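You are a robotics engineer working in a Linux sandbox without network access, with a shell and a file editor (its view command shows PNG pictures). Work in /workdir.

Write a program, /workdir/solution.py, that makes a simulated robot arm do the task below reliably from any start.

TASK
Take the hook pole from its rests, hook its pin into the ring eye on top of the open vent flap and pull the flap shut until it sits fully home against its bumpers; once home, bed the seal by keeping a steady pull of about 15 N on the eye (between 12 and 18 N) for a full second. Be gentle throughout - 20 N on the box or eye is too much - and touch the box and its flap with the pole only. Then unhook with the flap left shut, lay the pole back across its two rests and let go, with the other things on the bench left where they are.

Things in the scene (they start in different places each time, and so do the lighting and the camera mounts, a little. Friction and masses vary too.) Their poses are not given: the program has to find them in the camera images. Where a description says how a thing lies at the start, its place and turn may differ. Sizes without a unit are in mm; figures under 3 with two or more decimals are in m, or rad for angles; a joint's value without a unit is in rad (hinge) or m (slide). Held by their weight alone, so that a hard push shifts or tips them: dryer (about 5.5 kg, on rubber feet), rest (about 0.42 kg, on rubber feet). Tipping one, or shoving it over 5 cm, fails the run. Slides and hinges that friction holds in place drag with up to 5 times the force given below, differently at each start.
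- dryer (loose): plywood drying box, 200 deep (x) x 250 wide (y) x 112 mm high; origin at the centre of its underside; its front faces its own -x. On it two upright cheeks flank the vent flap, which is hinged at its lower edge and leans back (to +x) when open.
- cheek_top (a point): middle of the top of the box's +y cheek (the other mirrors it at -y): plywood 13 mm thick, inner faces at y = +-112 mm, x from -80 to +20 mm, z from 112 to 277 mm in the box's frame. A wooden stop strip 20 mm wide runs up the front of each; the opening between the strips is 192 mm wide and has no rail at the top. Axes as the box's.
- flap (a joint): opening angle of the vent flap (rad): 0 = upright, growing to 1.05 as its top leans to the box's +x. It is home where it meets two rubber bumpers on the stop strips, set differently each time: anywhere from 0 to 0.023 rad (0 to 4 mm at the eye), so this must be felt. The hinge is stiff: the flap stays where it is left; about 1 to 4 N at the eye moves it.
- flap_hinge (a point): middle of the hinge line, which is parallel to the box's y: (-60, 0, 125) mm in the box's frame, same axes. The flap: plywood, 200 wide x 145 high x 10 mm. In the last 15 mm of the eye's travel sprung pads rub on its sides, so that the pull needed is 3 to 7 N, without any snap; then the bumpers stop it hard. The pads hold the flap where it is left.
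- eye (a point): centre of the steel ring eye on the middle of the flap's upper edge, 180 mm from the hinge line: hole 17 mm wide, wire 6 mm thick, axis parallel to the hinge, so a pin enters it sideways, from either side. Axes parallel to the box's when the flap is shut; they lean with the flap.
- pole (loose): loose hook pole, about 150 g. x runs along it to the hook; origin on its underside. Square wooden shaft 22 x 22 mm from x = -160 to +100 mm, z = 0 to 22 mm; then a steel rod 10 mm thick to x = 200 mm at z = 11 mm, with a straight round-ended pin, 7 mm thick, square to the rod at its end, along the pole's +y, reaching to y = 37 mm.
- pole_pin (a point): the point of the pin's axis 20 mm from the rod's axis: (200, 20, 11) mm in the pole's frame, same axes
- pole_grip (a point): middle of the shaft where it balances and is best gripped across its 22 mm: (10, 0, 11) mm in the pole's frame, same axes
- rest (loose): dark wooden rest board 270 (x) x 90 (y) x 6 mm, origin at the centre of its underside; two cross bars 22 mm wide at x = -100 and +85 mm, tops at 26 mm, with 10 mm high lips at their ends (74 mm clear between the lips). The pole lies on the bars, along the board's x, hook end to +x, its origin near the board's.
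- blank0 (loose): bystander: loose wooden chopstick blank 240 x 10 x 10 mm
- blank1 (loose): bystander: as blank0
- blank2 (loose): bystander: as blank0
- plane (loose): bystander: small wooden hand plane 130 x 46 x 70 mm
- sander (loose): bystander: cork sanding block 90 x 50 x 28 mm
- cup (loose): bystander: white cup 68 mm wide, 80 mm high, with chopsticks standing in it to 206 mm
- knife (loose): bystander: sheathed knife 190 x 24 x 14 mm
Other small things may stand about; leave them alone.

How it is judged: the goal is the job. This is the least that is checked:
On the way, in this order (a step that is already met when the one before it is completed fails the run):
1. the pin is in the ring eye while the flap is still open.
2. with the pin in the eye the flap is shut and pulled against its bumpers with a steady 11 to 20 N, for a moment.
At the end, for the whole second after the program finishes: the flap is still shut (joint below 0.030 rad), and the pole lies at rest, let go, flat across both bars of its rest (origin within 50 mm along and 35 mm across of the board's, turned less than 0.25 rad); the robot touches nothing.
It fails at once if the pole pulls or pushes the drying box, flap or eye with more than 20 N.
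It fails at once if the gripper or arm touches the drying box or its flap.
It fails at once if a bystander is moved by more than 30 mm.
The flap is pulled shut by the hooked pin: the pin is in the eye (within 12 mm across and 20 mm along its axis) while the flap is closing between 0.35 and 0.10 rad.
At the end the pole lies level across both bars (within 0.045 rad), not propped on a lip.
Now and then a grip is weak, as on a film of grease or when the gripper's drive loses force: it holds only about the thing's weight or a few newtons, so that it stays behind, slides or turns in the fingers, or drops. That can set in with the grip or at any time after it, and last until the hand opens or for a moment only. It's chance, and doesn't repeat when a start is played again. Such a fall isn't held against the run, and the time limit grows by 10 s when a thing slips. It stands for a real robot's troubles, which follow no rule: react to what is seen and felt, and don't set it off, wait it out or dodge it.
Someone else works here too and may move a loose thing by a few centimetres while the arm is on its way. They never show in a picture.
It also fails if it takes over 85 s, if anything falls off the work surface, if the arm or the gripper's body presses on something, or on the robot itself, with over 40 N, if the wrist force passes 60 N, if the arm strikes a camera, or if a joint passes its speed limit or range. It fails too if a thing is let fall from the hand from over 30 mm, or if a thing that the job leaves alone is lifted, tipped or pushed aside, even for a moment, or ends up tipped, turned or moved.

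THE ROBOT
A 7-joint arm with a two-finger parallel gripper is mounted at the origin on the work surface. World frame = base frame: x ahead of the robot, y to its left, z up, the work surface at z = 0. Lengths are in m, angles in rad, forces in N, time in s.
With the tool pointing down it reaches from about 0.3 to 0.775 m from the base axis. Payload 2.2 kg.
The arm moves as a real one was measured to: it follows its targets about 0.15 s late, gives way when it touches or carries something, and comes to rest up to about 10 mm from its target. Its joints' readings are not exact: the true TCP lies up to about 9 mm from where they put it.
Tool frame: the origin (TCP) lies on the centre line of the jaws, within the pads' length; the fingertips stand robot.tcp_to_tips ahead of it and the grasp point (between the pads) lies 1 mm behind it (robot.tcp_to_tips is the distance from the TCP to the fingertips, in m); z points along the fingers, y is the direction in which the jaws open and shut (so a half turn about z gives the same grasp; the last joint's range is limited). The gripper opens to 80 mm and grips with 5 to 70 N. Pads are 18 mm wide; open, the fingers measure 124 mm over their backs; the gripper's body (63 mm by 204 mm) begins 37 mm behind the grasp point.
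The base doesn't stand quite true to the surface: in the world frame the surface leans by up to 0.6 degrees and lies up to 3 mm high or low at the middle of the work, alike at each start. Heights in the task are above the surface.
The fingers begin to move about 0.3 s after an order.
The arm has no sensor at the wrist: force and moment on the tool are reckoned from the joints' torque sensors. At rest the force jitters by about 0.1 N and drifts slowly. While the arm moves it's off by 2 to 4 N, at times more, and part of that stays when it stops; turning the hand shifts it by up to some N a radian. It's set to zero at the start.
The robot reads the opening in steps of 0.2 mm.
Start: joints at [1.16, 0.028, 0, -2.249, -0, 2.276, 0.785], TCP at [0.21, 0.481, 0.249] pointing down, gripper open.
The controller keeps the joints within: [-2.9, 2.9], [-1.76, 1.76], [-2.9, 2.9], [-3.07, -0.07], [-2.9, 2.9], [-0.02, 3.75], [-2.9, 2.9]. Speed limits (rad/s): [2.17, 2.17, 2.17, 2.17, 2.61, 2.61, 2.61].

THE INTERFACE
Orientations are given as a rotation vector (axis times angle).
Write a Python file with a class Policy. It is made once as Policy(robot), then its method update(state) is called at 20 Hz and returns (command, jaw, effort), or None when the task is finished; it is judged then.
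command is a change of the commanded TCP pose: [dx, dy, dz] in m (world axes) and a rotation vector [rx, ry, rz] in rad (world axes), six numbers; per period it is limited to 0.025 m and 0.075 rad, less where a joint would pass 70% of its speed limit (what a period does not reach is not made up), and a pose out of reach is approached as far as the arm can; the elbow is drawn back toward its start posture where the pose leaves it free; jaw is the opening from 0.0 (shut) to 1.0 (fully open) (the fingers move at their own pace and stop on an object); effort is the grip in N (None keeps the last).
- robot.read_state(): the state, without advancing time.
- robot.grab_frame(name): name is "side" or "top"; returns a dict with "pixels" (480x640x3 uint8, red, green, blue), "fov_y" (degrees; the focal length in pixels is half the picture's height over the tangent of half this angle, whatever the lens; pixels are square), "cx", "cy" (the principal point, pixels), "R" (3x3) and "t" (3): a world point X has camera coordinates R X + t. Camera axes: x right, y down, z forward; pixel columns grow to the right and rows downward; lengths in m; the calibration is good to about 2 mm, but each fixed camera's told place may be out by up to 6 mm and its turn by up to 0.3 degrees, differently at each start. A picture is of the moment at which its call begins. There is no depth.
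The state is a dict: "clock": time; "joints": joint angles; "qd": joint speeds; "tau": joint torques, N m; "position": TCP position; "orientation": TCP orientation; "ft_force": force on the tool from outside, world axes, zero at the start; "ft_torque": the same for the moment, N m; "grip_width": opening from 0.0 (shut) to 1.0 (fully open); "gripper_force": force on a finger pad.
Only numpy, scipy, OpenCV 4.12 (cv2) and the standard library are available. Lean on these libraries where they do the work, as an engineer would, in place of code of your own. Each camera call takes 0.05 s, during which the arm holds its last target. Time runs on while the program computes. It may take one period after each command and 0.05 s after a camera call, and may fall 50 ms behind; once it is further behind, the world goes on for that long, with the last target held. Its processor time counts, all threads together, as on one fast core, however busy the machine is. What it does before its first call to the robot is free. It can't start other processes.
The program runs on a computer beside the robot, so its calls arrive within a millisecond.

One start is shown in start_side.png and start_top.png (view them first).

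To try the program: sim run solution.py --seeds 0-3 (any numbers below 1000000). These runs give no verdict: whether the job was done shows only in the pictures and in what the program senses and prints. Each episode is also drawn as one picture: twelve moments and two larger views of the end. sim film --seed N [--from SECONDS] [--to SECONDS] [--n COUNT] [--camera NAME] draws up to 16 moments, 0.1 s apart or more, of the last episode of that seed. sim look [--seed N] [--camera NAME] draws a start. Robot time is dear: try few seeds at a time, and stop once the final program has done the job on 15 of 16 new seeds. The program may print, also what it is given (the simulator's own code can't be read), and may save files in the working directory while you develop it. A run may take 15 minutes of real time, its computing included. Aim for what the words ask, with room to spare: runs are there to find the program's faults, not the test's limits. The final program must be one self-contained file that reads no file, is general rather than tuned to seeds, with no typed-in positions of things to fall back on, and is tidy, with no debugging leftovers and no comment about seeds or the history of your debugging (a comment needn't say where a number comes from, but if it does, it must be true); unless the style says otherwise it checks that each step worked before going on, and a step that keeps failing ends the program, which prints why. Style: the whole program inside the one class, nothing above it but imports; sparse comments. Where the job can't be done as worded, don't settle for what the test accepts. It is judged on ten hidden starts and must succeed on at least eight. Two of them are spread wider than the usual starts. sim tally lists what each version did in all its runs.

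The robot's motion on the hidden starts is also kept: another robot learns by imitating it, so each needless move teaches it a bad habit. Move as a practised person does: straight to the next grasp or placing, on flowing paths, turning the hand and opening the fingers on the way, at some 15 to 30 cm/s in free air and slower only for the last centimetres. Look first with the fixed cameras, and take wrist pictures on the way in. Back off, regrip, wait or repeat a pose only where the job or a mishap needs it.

View /workdir/start_side.png

View /workdir/start_top.png

```bash
cd /workdir; ls -la; sim --help; sim run --help; sim look --help; sim film --help; nproc; python3 -c "import cv2,scipy,numpy;print(cv2.__version__,scipy.__version__,numpy.__version__)"
```

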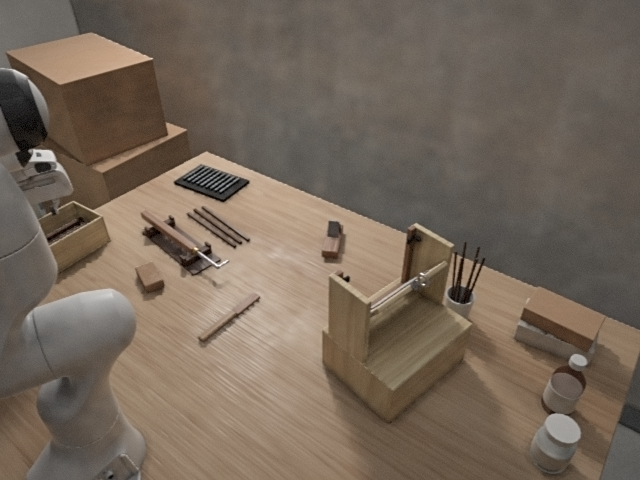

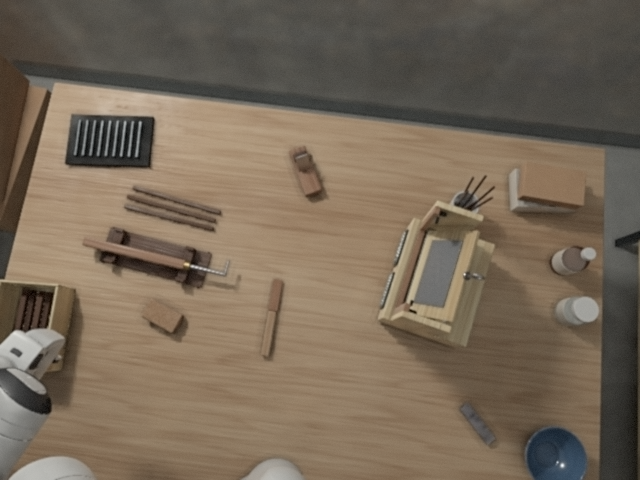

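```text
total 792
drwxr-xr-x  3 agent agent   4096 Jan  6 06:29 .
drwxr-xr-x 23 root  root    4096 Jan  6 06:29 ..
drwxr-xr-x  2 agent agent   4096 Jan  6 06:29 pics
-rw-r--r--  1 agent agent 417034 Jan  1  1970 start_side.png
-rw-r--r--  1 agent agent 378198 Jan  1  1970 start_top.png
usage: sim [-h] {run,look,film,tally} ...

positional arguments:
  {run,look,film,tally}

options:
  -h, --help            show this help message and exit
usage: sim run [-h] [--seeds SEEDS] [--film] program

positional arguments:
  program

options:
  -h, --help     show this help message and exit
  --seeds SEEDS
  --film
usage: sim look [-h] [--seed SEED] [--camera CAMERA]

options:
  -h, --help       show this help message and exit
  --seed SEED
  --camera CAMERA
usage: sim film [-h] [--seed SEED] [--from START] [--to STOP] [--n N]
                [--camera CAMERA]

options:
  -h, --help       show this help message and exit
  --seed SEED
  --from START
  --to STOP
  --n N
  --camera CAMERA
4
4.12.0 1.16.1 2.3.5
```

```bash
cd /workdir; for s in 0 1 2 3; do sim look --seed $s; done; ls pics; sim tally
```

```text
picture: /workdir/pics/look_1.png
picture: /workdir/pics/look_2.png
picture: /workdir/pics/look_3.png
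picture: /workdir/pics/look_4.png
look_1.png
look_2.png
look_3.png
look_4.png
no runs yet
```

View /workdir/pics/look_1.png

View /workdir/pics/look_2.png

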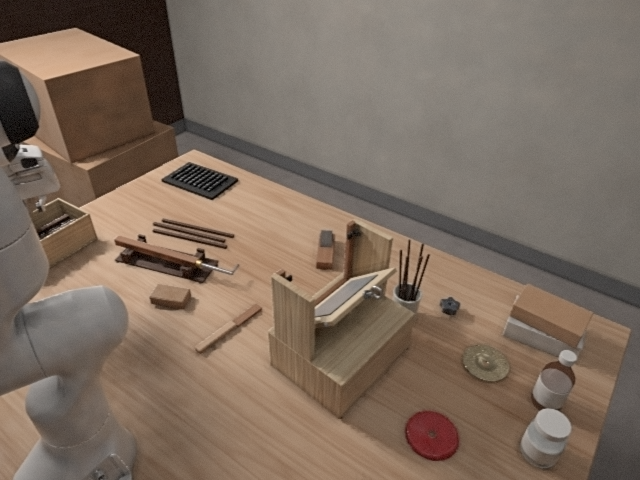

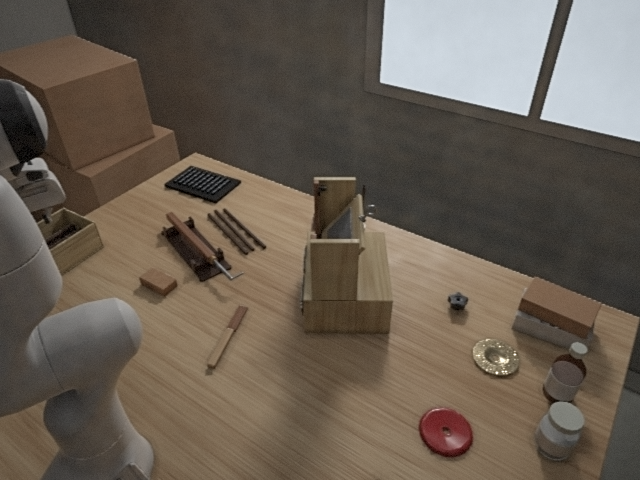

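```bash
cd /workdir; mkdir -p data; cat > cap.py <<'E'
import numpy as np, pickle, os, time
class Policy:
    def __init__(s, robot):
        s.r=robot
        d={'state':robot.read_state()}
        for k in range(2):
            for n in ('top','side'):
                d[n+('' if k==0 else '2')]=robot.grab_frame(n)
        i=len(os.listdir('/workdir/data'))
        pickle.dump(d,open('/workdir/data/c%02d.pkl'%i,'wb'))
        print(i,robot.tcp_to_tips,[a for a in dir(robot) if a[0]!='_'])
        if i==0: print(d['state'])
        for n in ('top','side'):
            f=d[n]; print(n,{k:v for k,v in f.items() if k not in('pixels','R','t')}, -np.array(f['R']).T@f['t'])
    def update(s,st): return None
E
time sim run cap.py --seeds 0-11; ls data pics
```

```text
seed 0: ran (1.5 s)
  peaks (forces smoothed over 0.04 s; joint_speed as a share of its limit): {'wrist_N': 0.03, 'joint_speed': 0.0}
  printed:
    1 0.008 ['MotionError', 'grab_frame', 'read_state', 'tcp_to_tips']
    top {'fov_y': 49.400135352771244, 'cx': 323.60506473146523, 'cy': 241.31962198346812} [ 0.3406575  -0.07315663  1.29061373]
    side {'fov_y': 51.37630825024867, 'cx': 314.8672464202173, 'cy': 238.5501962318042} [-0.15012668 -0.60727827  0.89419923]
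seed 1: ran (1.5 s)
  peaks (forces smoothed over 0.04 s; joint_speed as a share of its limit): {'wrist_N': 0.03, 'joint_speed': 0.0}
  printed:
    3 0.008 ['MotionError', 'grab_frame', 'read_state', 'tcp_to_tips']
    top {'fov_y': 49.400135352771244, 'cx': 323.60506473146523, 'cy': 241.31962198346812} [ 0.32321119 -0.06271879  1.31178956]
    side {'fov_y': 51.37630825024867, 'cx': 314.8672464202173, 'cy': 238.5501962318042} [-0.15051908 -0.59304164  0.90870986]
seed 2: ran (1.5 s)
  peaks (forces smoothed over 0.04 s; joint_speed as a share of its limit): {'wrist_N': 0.03, 'joint_speed': 0.0}
  printed:
    0 0.008 ['MotionError', 'grab_frame', 'read_state', 'tcp_to_tips']
    {'clock': 0.0, 'joints': array([ 1.15990239e+00,  2.73688481e-02,  1.01327511e-04, -2.25074357e+00,
           -1.27445635e-06,  2.27614512e+00,  7.85400342e-01]), 'qd': array([ 5.31721860e-04,  8.41532194e-04,  1.53912986e-04, -9.43737471e-04,
            1.97543073e-04,  3.90907885e-06,  5.58452002e-05]), 'tau': array([-1.53731261e-01, -2.95698672e+01, -1.15945715e-01,  2.12285568e+01,
            4.75339130e-01,  2.38916408e+00,  1.05195510e-02]), 'position': array([0.20932824, 0.48058056, 0.24843857]), 'orientation': array([ 2.62692246e+00,  1.72107891e+00, -2.58551879e-03]), 'ft_force': array([0., 0., 0.]), 'ft_torque': array([ 0.00082479,  0.00430299, -0.00234357]), 'gripper_force': 0.0, 'grip_width': 0.9999503105590062}
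    top {'fov_y': 49.400135352771244, 'cx': 323.60506473146523, 'cy': 241.31962198346812} [ 0.33465571 -0.04579759  1.31717467]
    side {'fov_y': 51.37630825024867, 'cx': 314.8672464202173, 'cy': 238.5501962318042} [-0.15418406 -0.58924929  0.9305016 ]
seed 3: ran (1.5 s)
  peaks (forces smoothed over 0.04 s; joint_speed as a share of its limit): {'wrist_N': 0.03, 'joint_speed': 0.0}
  printed:
    2 0.008 ['MotionError', 'grab_frame', 'read_state', 'tcp_to_tips']
    top {'fov_y': 49.400135352771244, 'cx': 323.60506473146523, 'cy': 241.31962198346812} [ 0.3476878  -0.06260119  1.31794098]
    side {'fov_y': 51.37630825024867, 'cx': 314.8672464202173, 'cy': 238.5501962318042} [-0.17057798 -0.58342903  0.89510478]
seed 4: ran (1.5 s)
  peaks (forces smoothed over 0.04 s; joint_speed as a share of its limit): {'wrist_N': 0.03, 'joint_speed': 0.0}
  printed:
    4 0.008 ['MotionError', 'grab_frame', 'read_state', 'tcp_to_tips']
    top {'fov_y': 49.400135352771244, 'cx': 323.60506473146523, 'cy': 241.31962198346812} [ 0.32427673 -0.07584304  1.31509177]
    side {'fov_y': 51.37630825024867, 'cx': 314.8672464202173, 'cy': 238.5501962318042} [-0.13484506 -0.62027684  0.92303495]
seed 5: ran (1.5 s)
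  peaks (forces smoothed over 0.04 s; joint_speed as a share of its limit): {'wrist_N': 0.03, 'joint_speed': 0.0}
  printed:
    6 0.008 ['MotionError', 'grab_frame', 'read_state', 'tcp_to_tips']
    top {'fov_y': 49.400135352771244, 'cx': 323.60506473146523, 'cy': 241.31962198346812} [ 0.33313927 -0.05081883  1.3028989 ]
    side {'fov_y': 51.37630825024867, 'cx': 314.8672464202173, 'cy': 238.5501962318042} [-0.16747852 -0.59638745  0.91418169]
seed 6: ran (1.5 s)
  peaks (forces smoothed over 0.04 s; joint_speed as a share of its limit): {'wrist_N': 0.03, 'joint_speed': 0.0}
  printed:
    7 0.008 ['MotionError', 'grab_frame', 'read_state', 'tcp_to_tips']
    top {'fov_y': 49.400135352771244, 'cx': 323.60506473146523, 'cy': 241.31962198346812} [ 0.36031236 -0.07683122  1.30506507]
    side {'fov_y': 51.37630825024867, 'cx': 314.8672464202173, 'cy': 238.5501962318042} [-0.14993716 -0.6068008   0.90746357]
seed 7: ran (1.5 s)
  peaks (forces smoothed over 0.04 s; joint_speed as a share of its limit): {'wrist_N': 0.03, 'joint_speed': 0.0}
  printed:
    5 0.008 ['MotionError', 'grab_frame', 'read_state', 'tcp_to_tips']
    top {'fov_y': 49.400135352771244, 'cx': 323.60506473146523, 'cy': 241.31962198346812} [ 0.31996221 -0.07204375  1.29575512]
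    side {'fov_y': 51.37630825024867, 'cx': 314.8672464202173, 'cy': 238.5501962318042} [-0.16850972 -0.61166811  0.9146594 ]
seed 8: ran (1.5 s)
  peaks (forces smoothed over 0.04 s; joint_speed as a share of its limit): {'wrist_N': 0.03, 'joint_speed': 0.0}
  printed:
    8 0.008 ['MotionError', 'grab_frame', 'read_state', 'tcp_to_tips']
    top {'fov_y': 49.400135352771244, 'cx': 323.60506473146523, 'cy': 241.31962198346812} [ 0.35515235 -0.05422846  1.30762883]
    side {'fov_y': 51.37630825024867, 'cx': 314.8672464202173, 'cy': 238.5501962318042} [-0.13542172 -0.60587216  0.93277106]
seed 9: ran (1.5 s)
  peaks (forces smoothed over 0.04 s; joint_speed as a share of its limit): {'wrist_N': 0.03, 'joint_speed': 0.0}
  printed:
    9 0.008 ['MotionError', 'grab_frame', 'read_state', 'tcp_to_tips']
    top {'fov_y': 49.400135352771244, 'cx': 323.60506473146523, 'cy': 241.31962198346812} [ 0.33359034 -0.06344422  1.31644768]
    side {'fov_y': 51.37630825024867, 'cx': 314.8672464202173, 'cy': 238.5501962318042} [-0.13694908 -0.59089217  0.91693703]
seed 10: ran (1.5 s)
  peaks (forces smoothed over 0.04 s; joint_speed as a share of its limit): {'wrist_N': 0.03, 'joint_speed': 0.0}
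  printed:
    11 0.008 ['MotionError', 'grab_frame', 'read_state', 'tcp_to_tips']
    top {'fov_y': 49.400135352771244, 'cx': 323.60506473146523, 'cy': 241.31962198346812} [ 0.36004678 -0.07250133  1.32190701]
    side {'fov_y': 51.37630825024867, 'cx': 314.8672464202173, 'cy': 238.5501962318042} [-0.13295103 -0.5886789   0.93327028]
seed 11: ran (1.5 s)
  peaks (forces smoothed over 0.04 s; joint_speed as a share of its limit): {'wrist_N': 0.03, 'joint_speed': 0.0}
  printed:
    10 0.008 ['MotionError', 'grab_frame', 'read_state', 'tcp_to_tips']
    top {'fov_y': 49.400135352771244, 'cx': 323.60506473146523, 'cy': 241.31962198346812} [ 0.33020255 -0.07092857  1.32227224]
    side {'fov_y': 51.37630825024867, 'cx': 314.8672464202173, 'cy': 238.5501962318042} [-0.14326085 -0.60963249  0.9367187 ]
12 run
data:
c00.pkl
c01.pkl
c02.pkl
c03.pkl
c04.pkl
c05.pkl
c06.pkl
c07.pkl
c08.pkl
c09.pkl
c10.pkl
c11.pkl

pics:
look_1.png
look_2.png
look_3.png
look_4.png

real	0m11.033s
user	0m0.021s
sys	0m0.004s
```

```bash
cd /workdir; mkdir d0; i=0; for c in 01 03 00 02 04 06 07 05 08 09 11 10; do mv data/c$c.pkl d0/s$i.pkl; i=$((i+1)); done
cat > m.py <<'E'
import pickle,cv2,numpy as np
for n in('top','side'):
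    ims=[pickle.load(open(f'd0/s{i}.pkl','rb'))[n]['pixels'][...,::-1] for i in range(12)]
    cv2.imwrite(f'pics/m_{n}.png',np.vstack([np.hstack(ims[r*3:r*3+3]) for r in range(4)]))
E
python3 m.py
```

View /workdir/pics/m_top.png

View /workdir/pics/m_side.png

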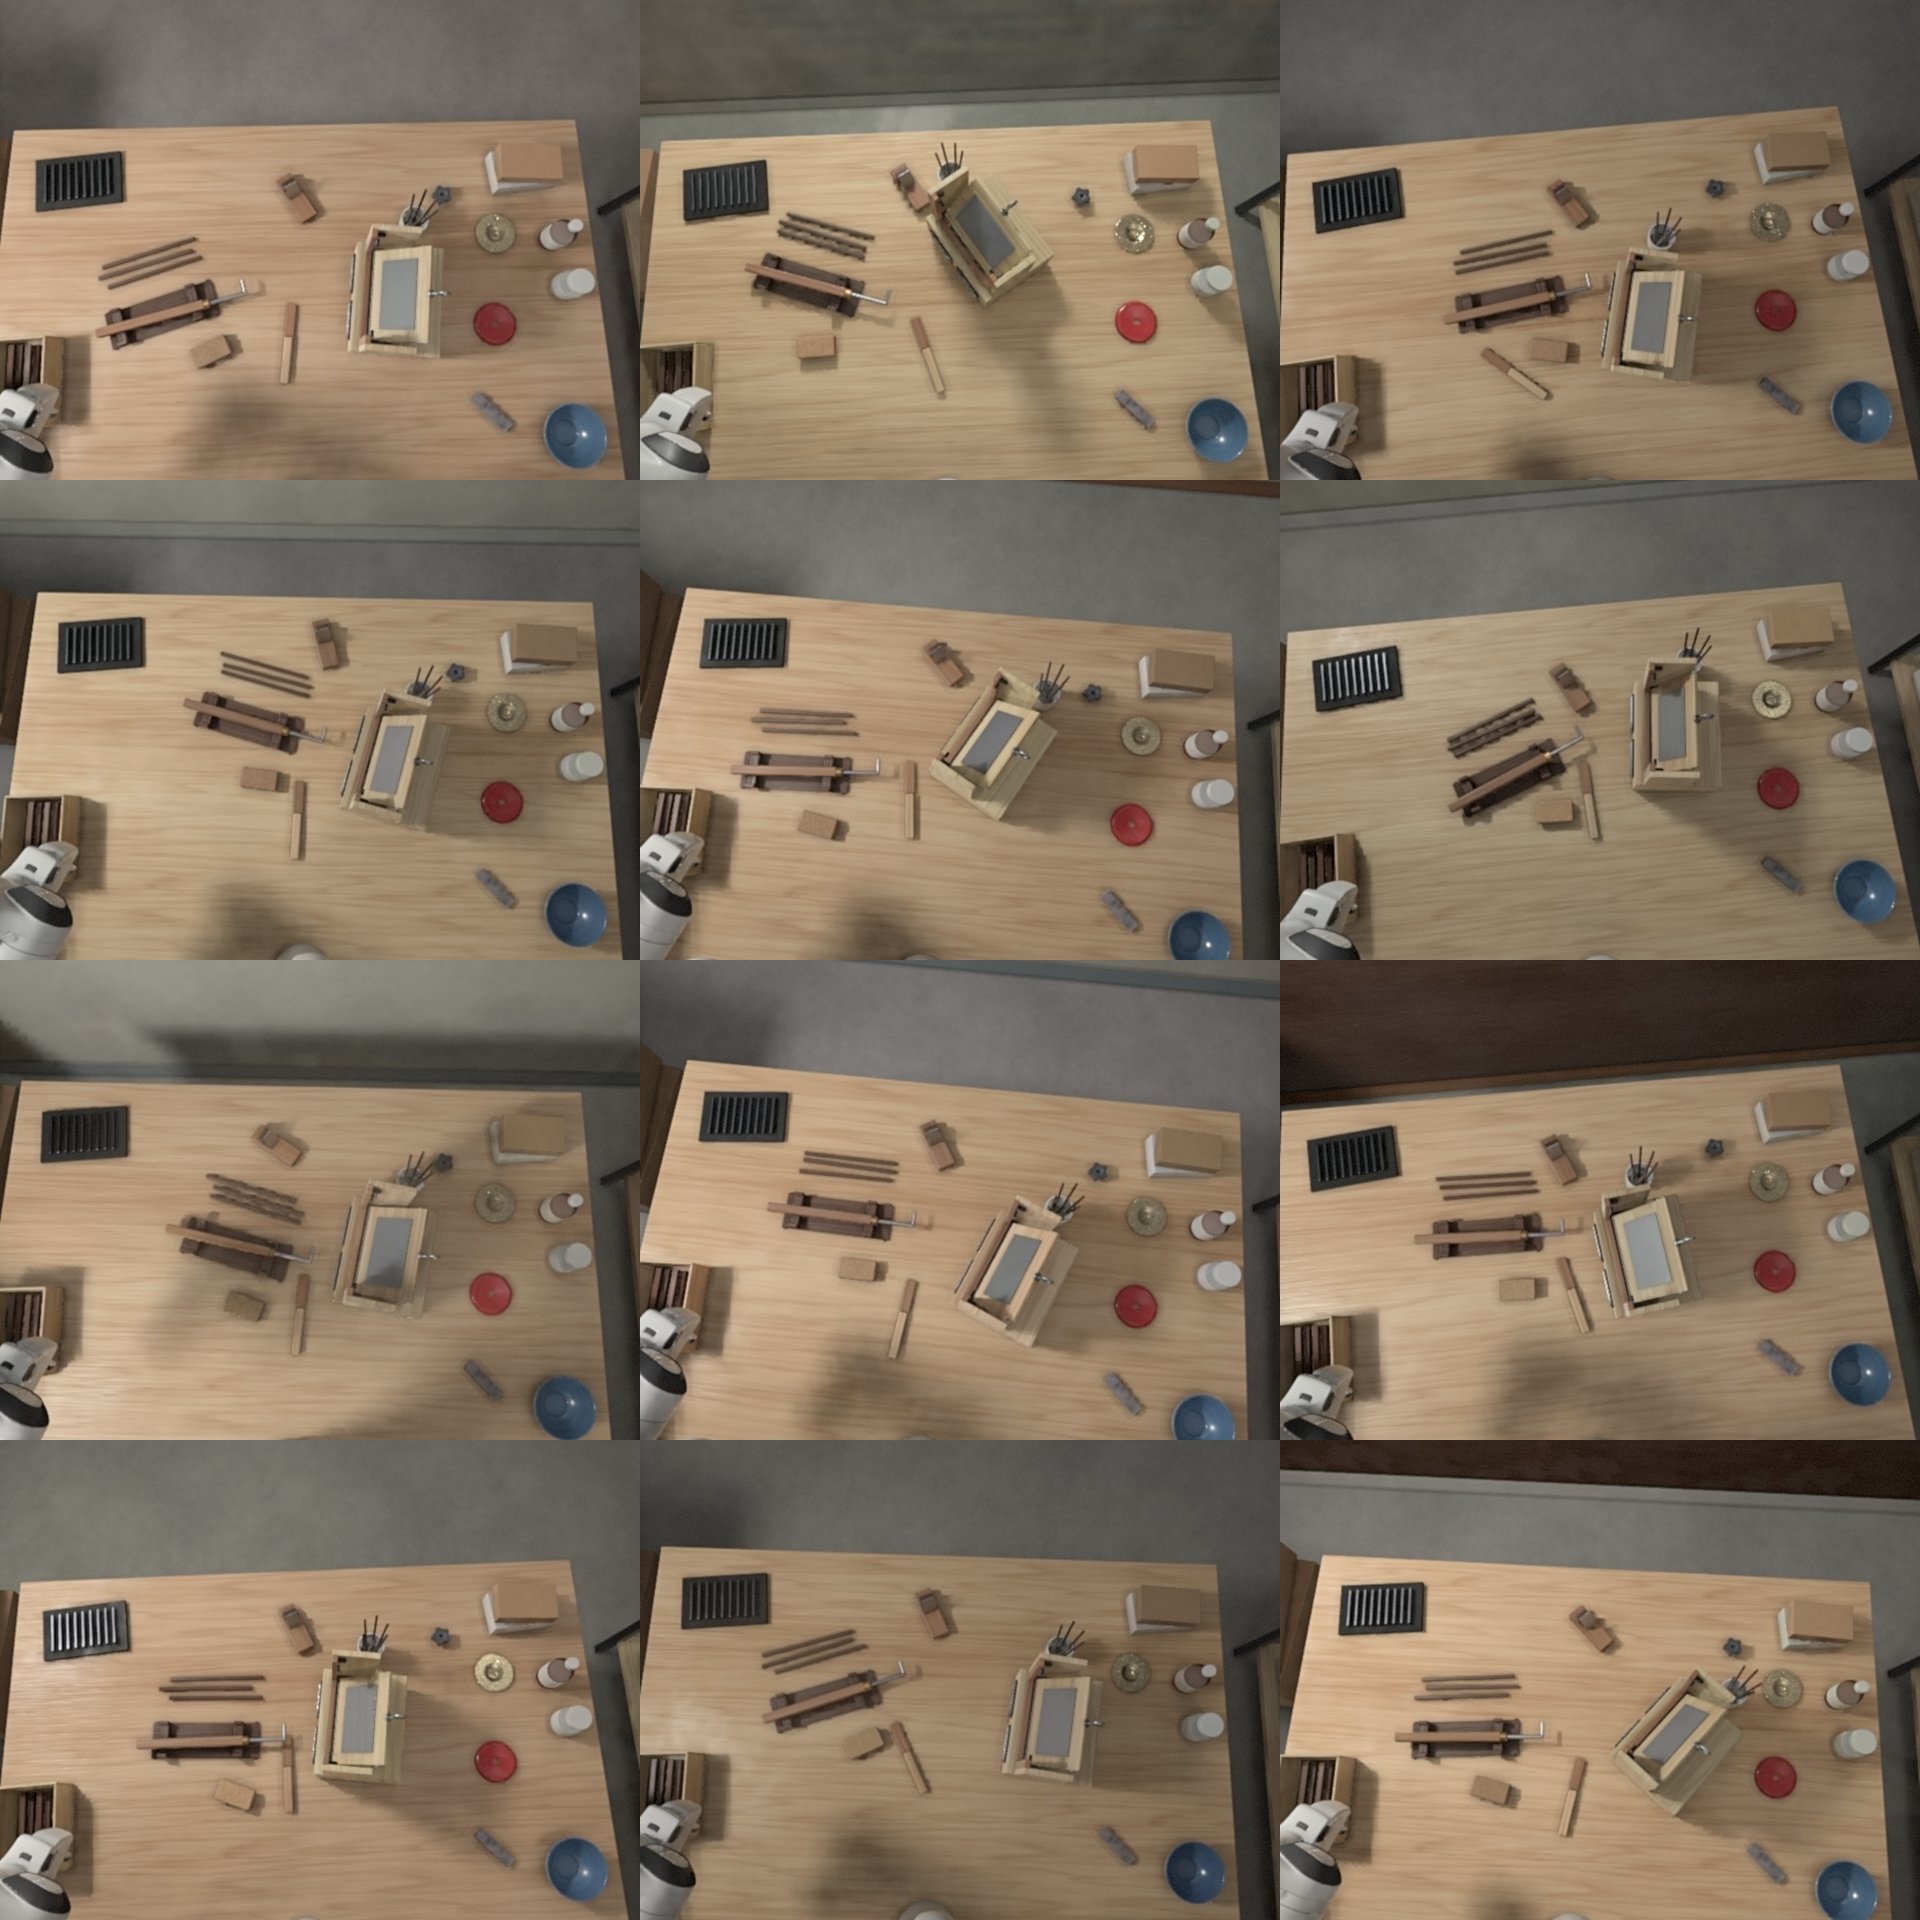

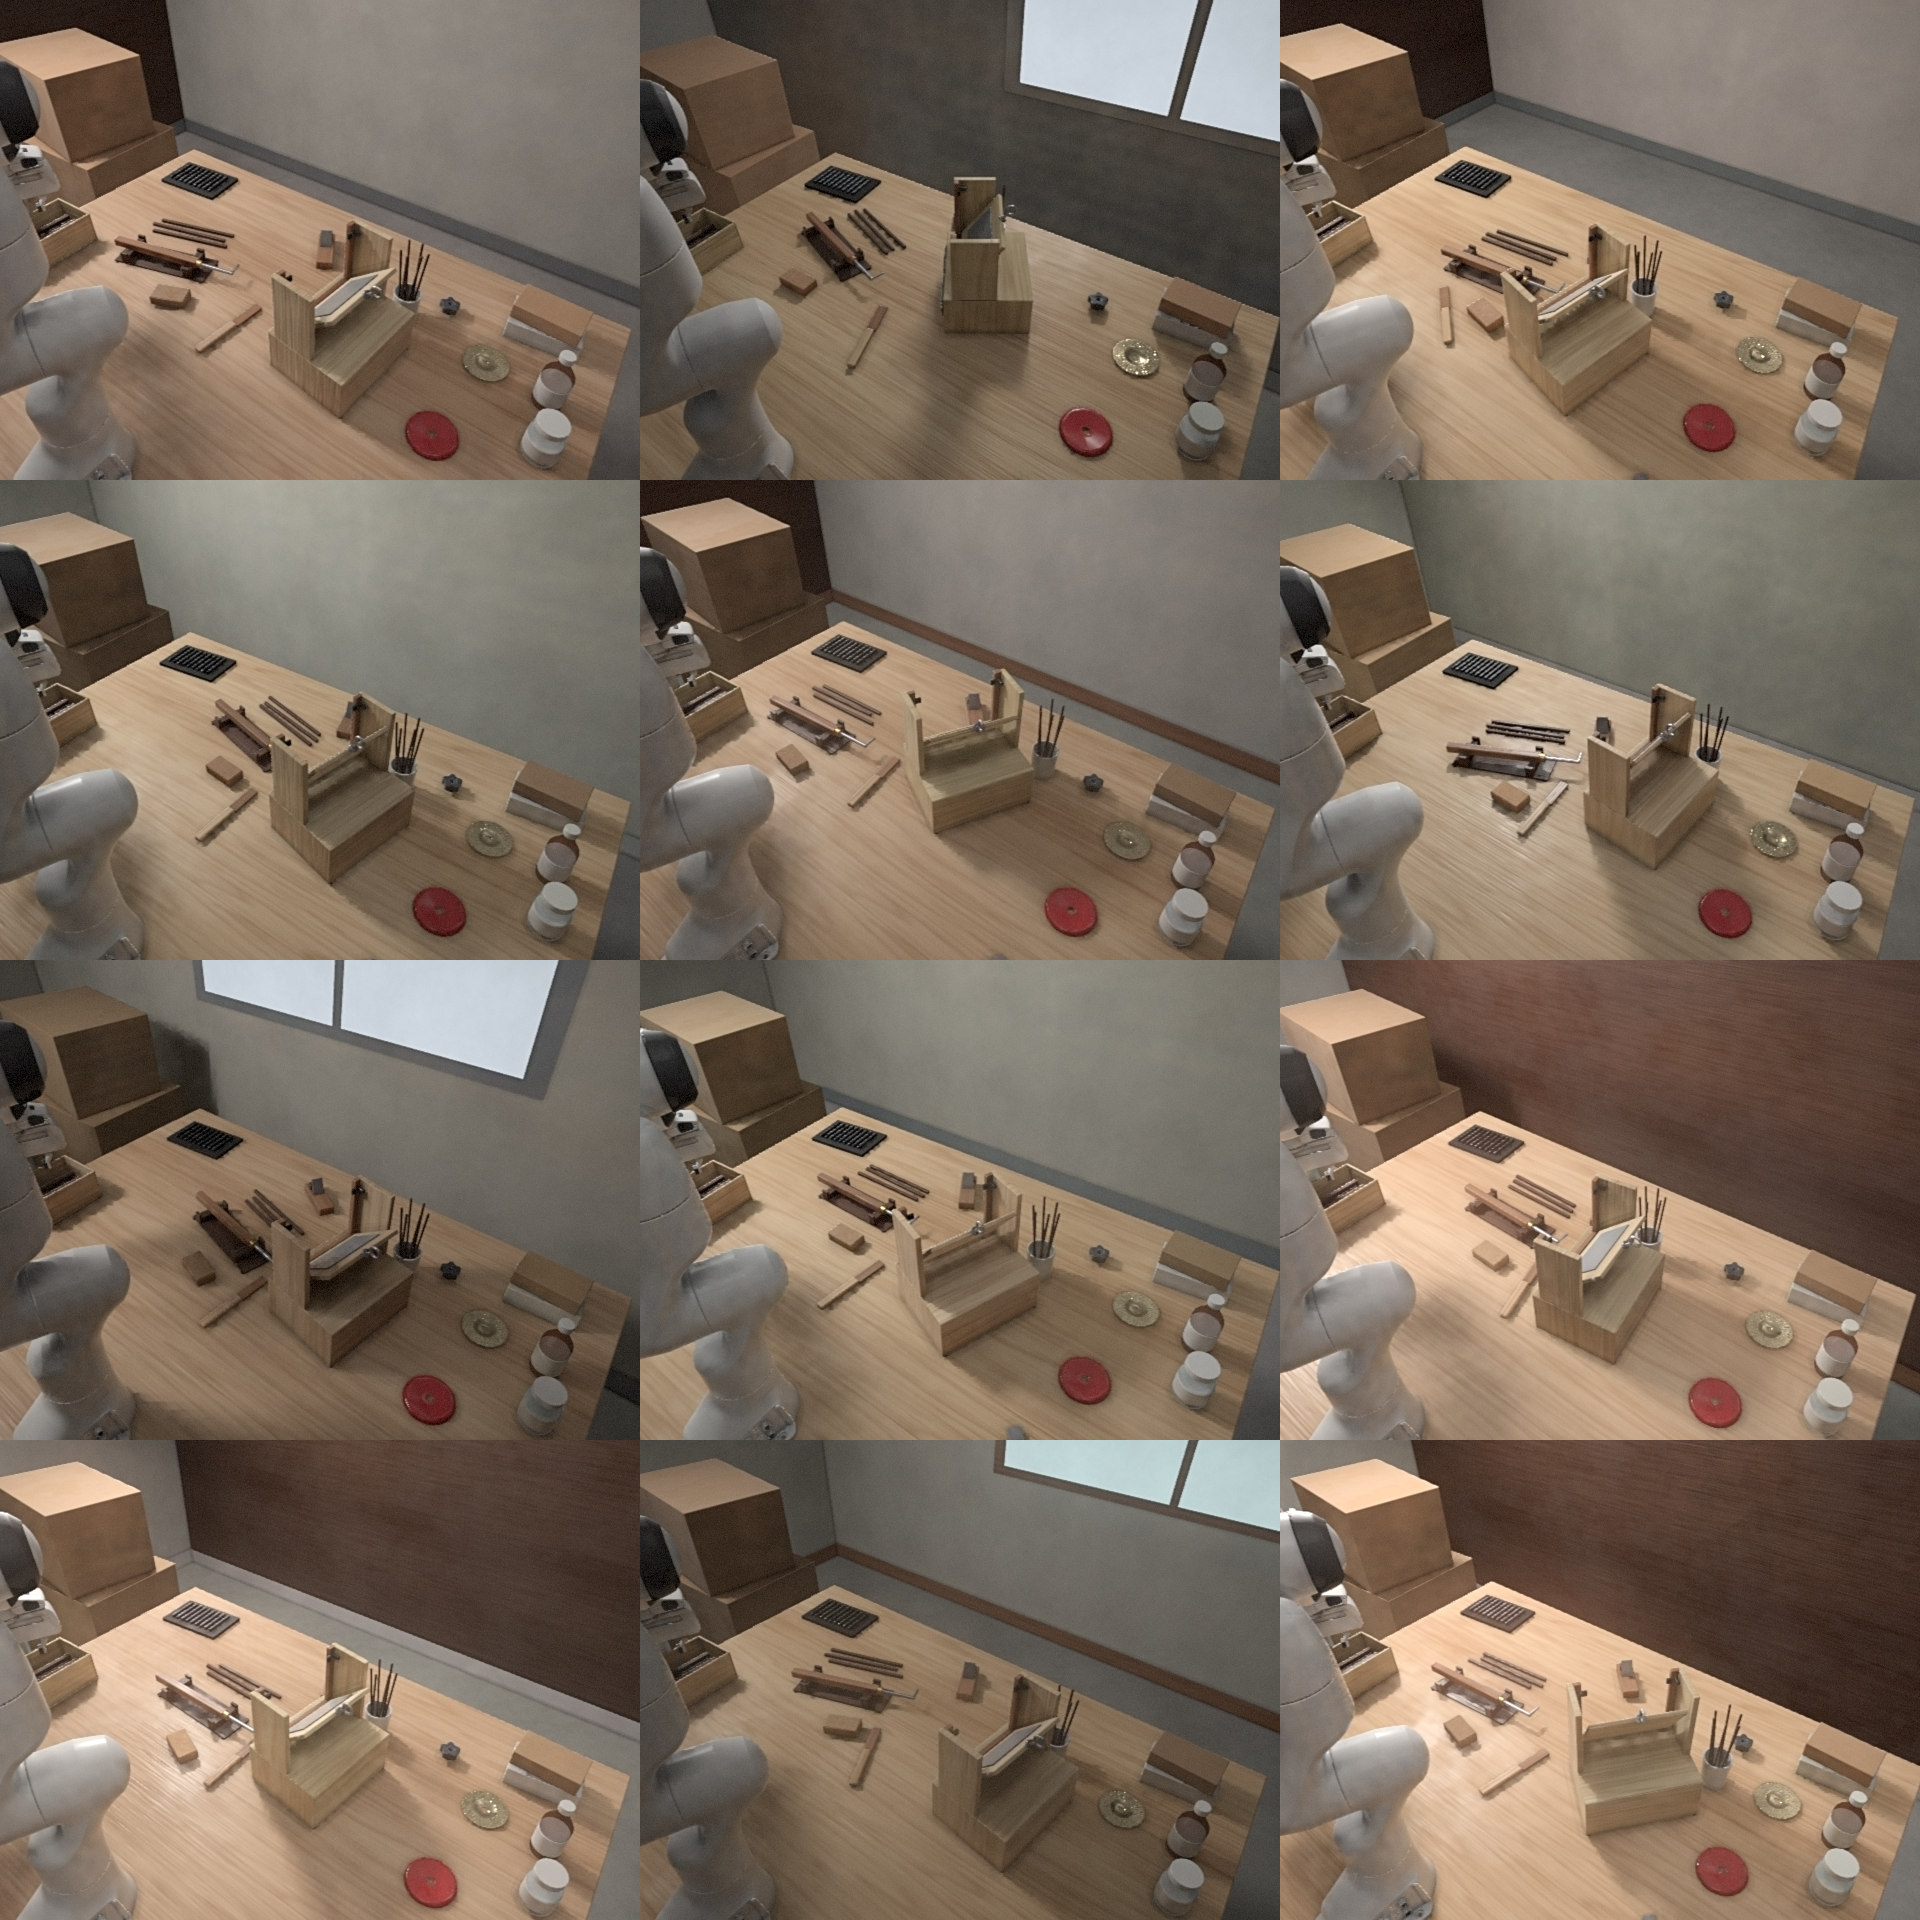

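```bash
cd /workdir; cat > z.py <<'E'
import pickle,cv2,numpy as np
def crop(i,n,c,w=80,k=5):
    d=pickle.load(open(f'd0/s{i}.pkl','rb'))
    im=d[n]['pixels'][...,::-1]
    return cv2.resize(im[c[1]-w:c[1]+w,c[0]-w:c[0]+w],None,fx=k,fy=k,interpolation=cv2.INTER_CUBIC)
cv2.imwrite('pics/z.png',np.vstack([np.hstack([crop(0,'top',(400,290),90),crop(0,'side',(340,310),90)]),np.hstack([crop(5,'top',(395,245),90),crop(5,'side',(372,290),90)])]))
cv2.imwrite('pics/z2.png',np.vstack([np.hstack([crop(0,'top',(175,310),90),crop(0,'side',(175,260),90)]),np.hstack([crop(1,'top',(350,230),90),crop(1,'side',(345,255),90)])]))
E
python3 z.py
```

View /workdir/pics/z.png

View /workdir/pics/z2.png

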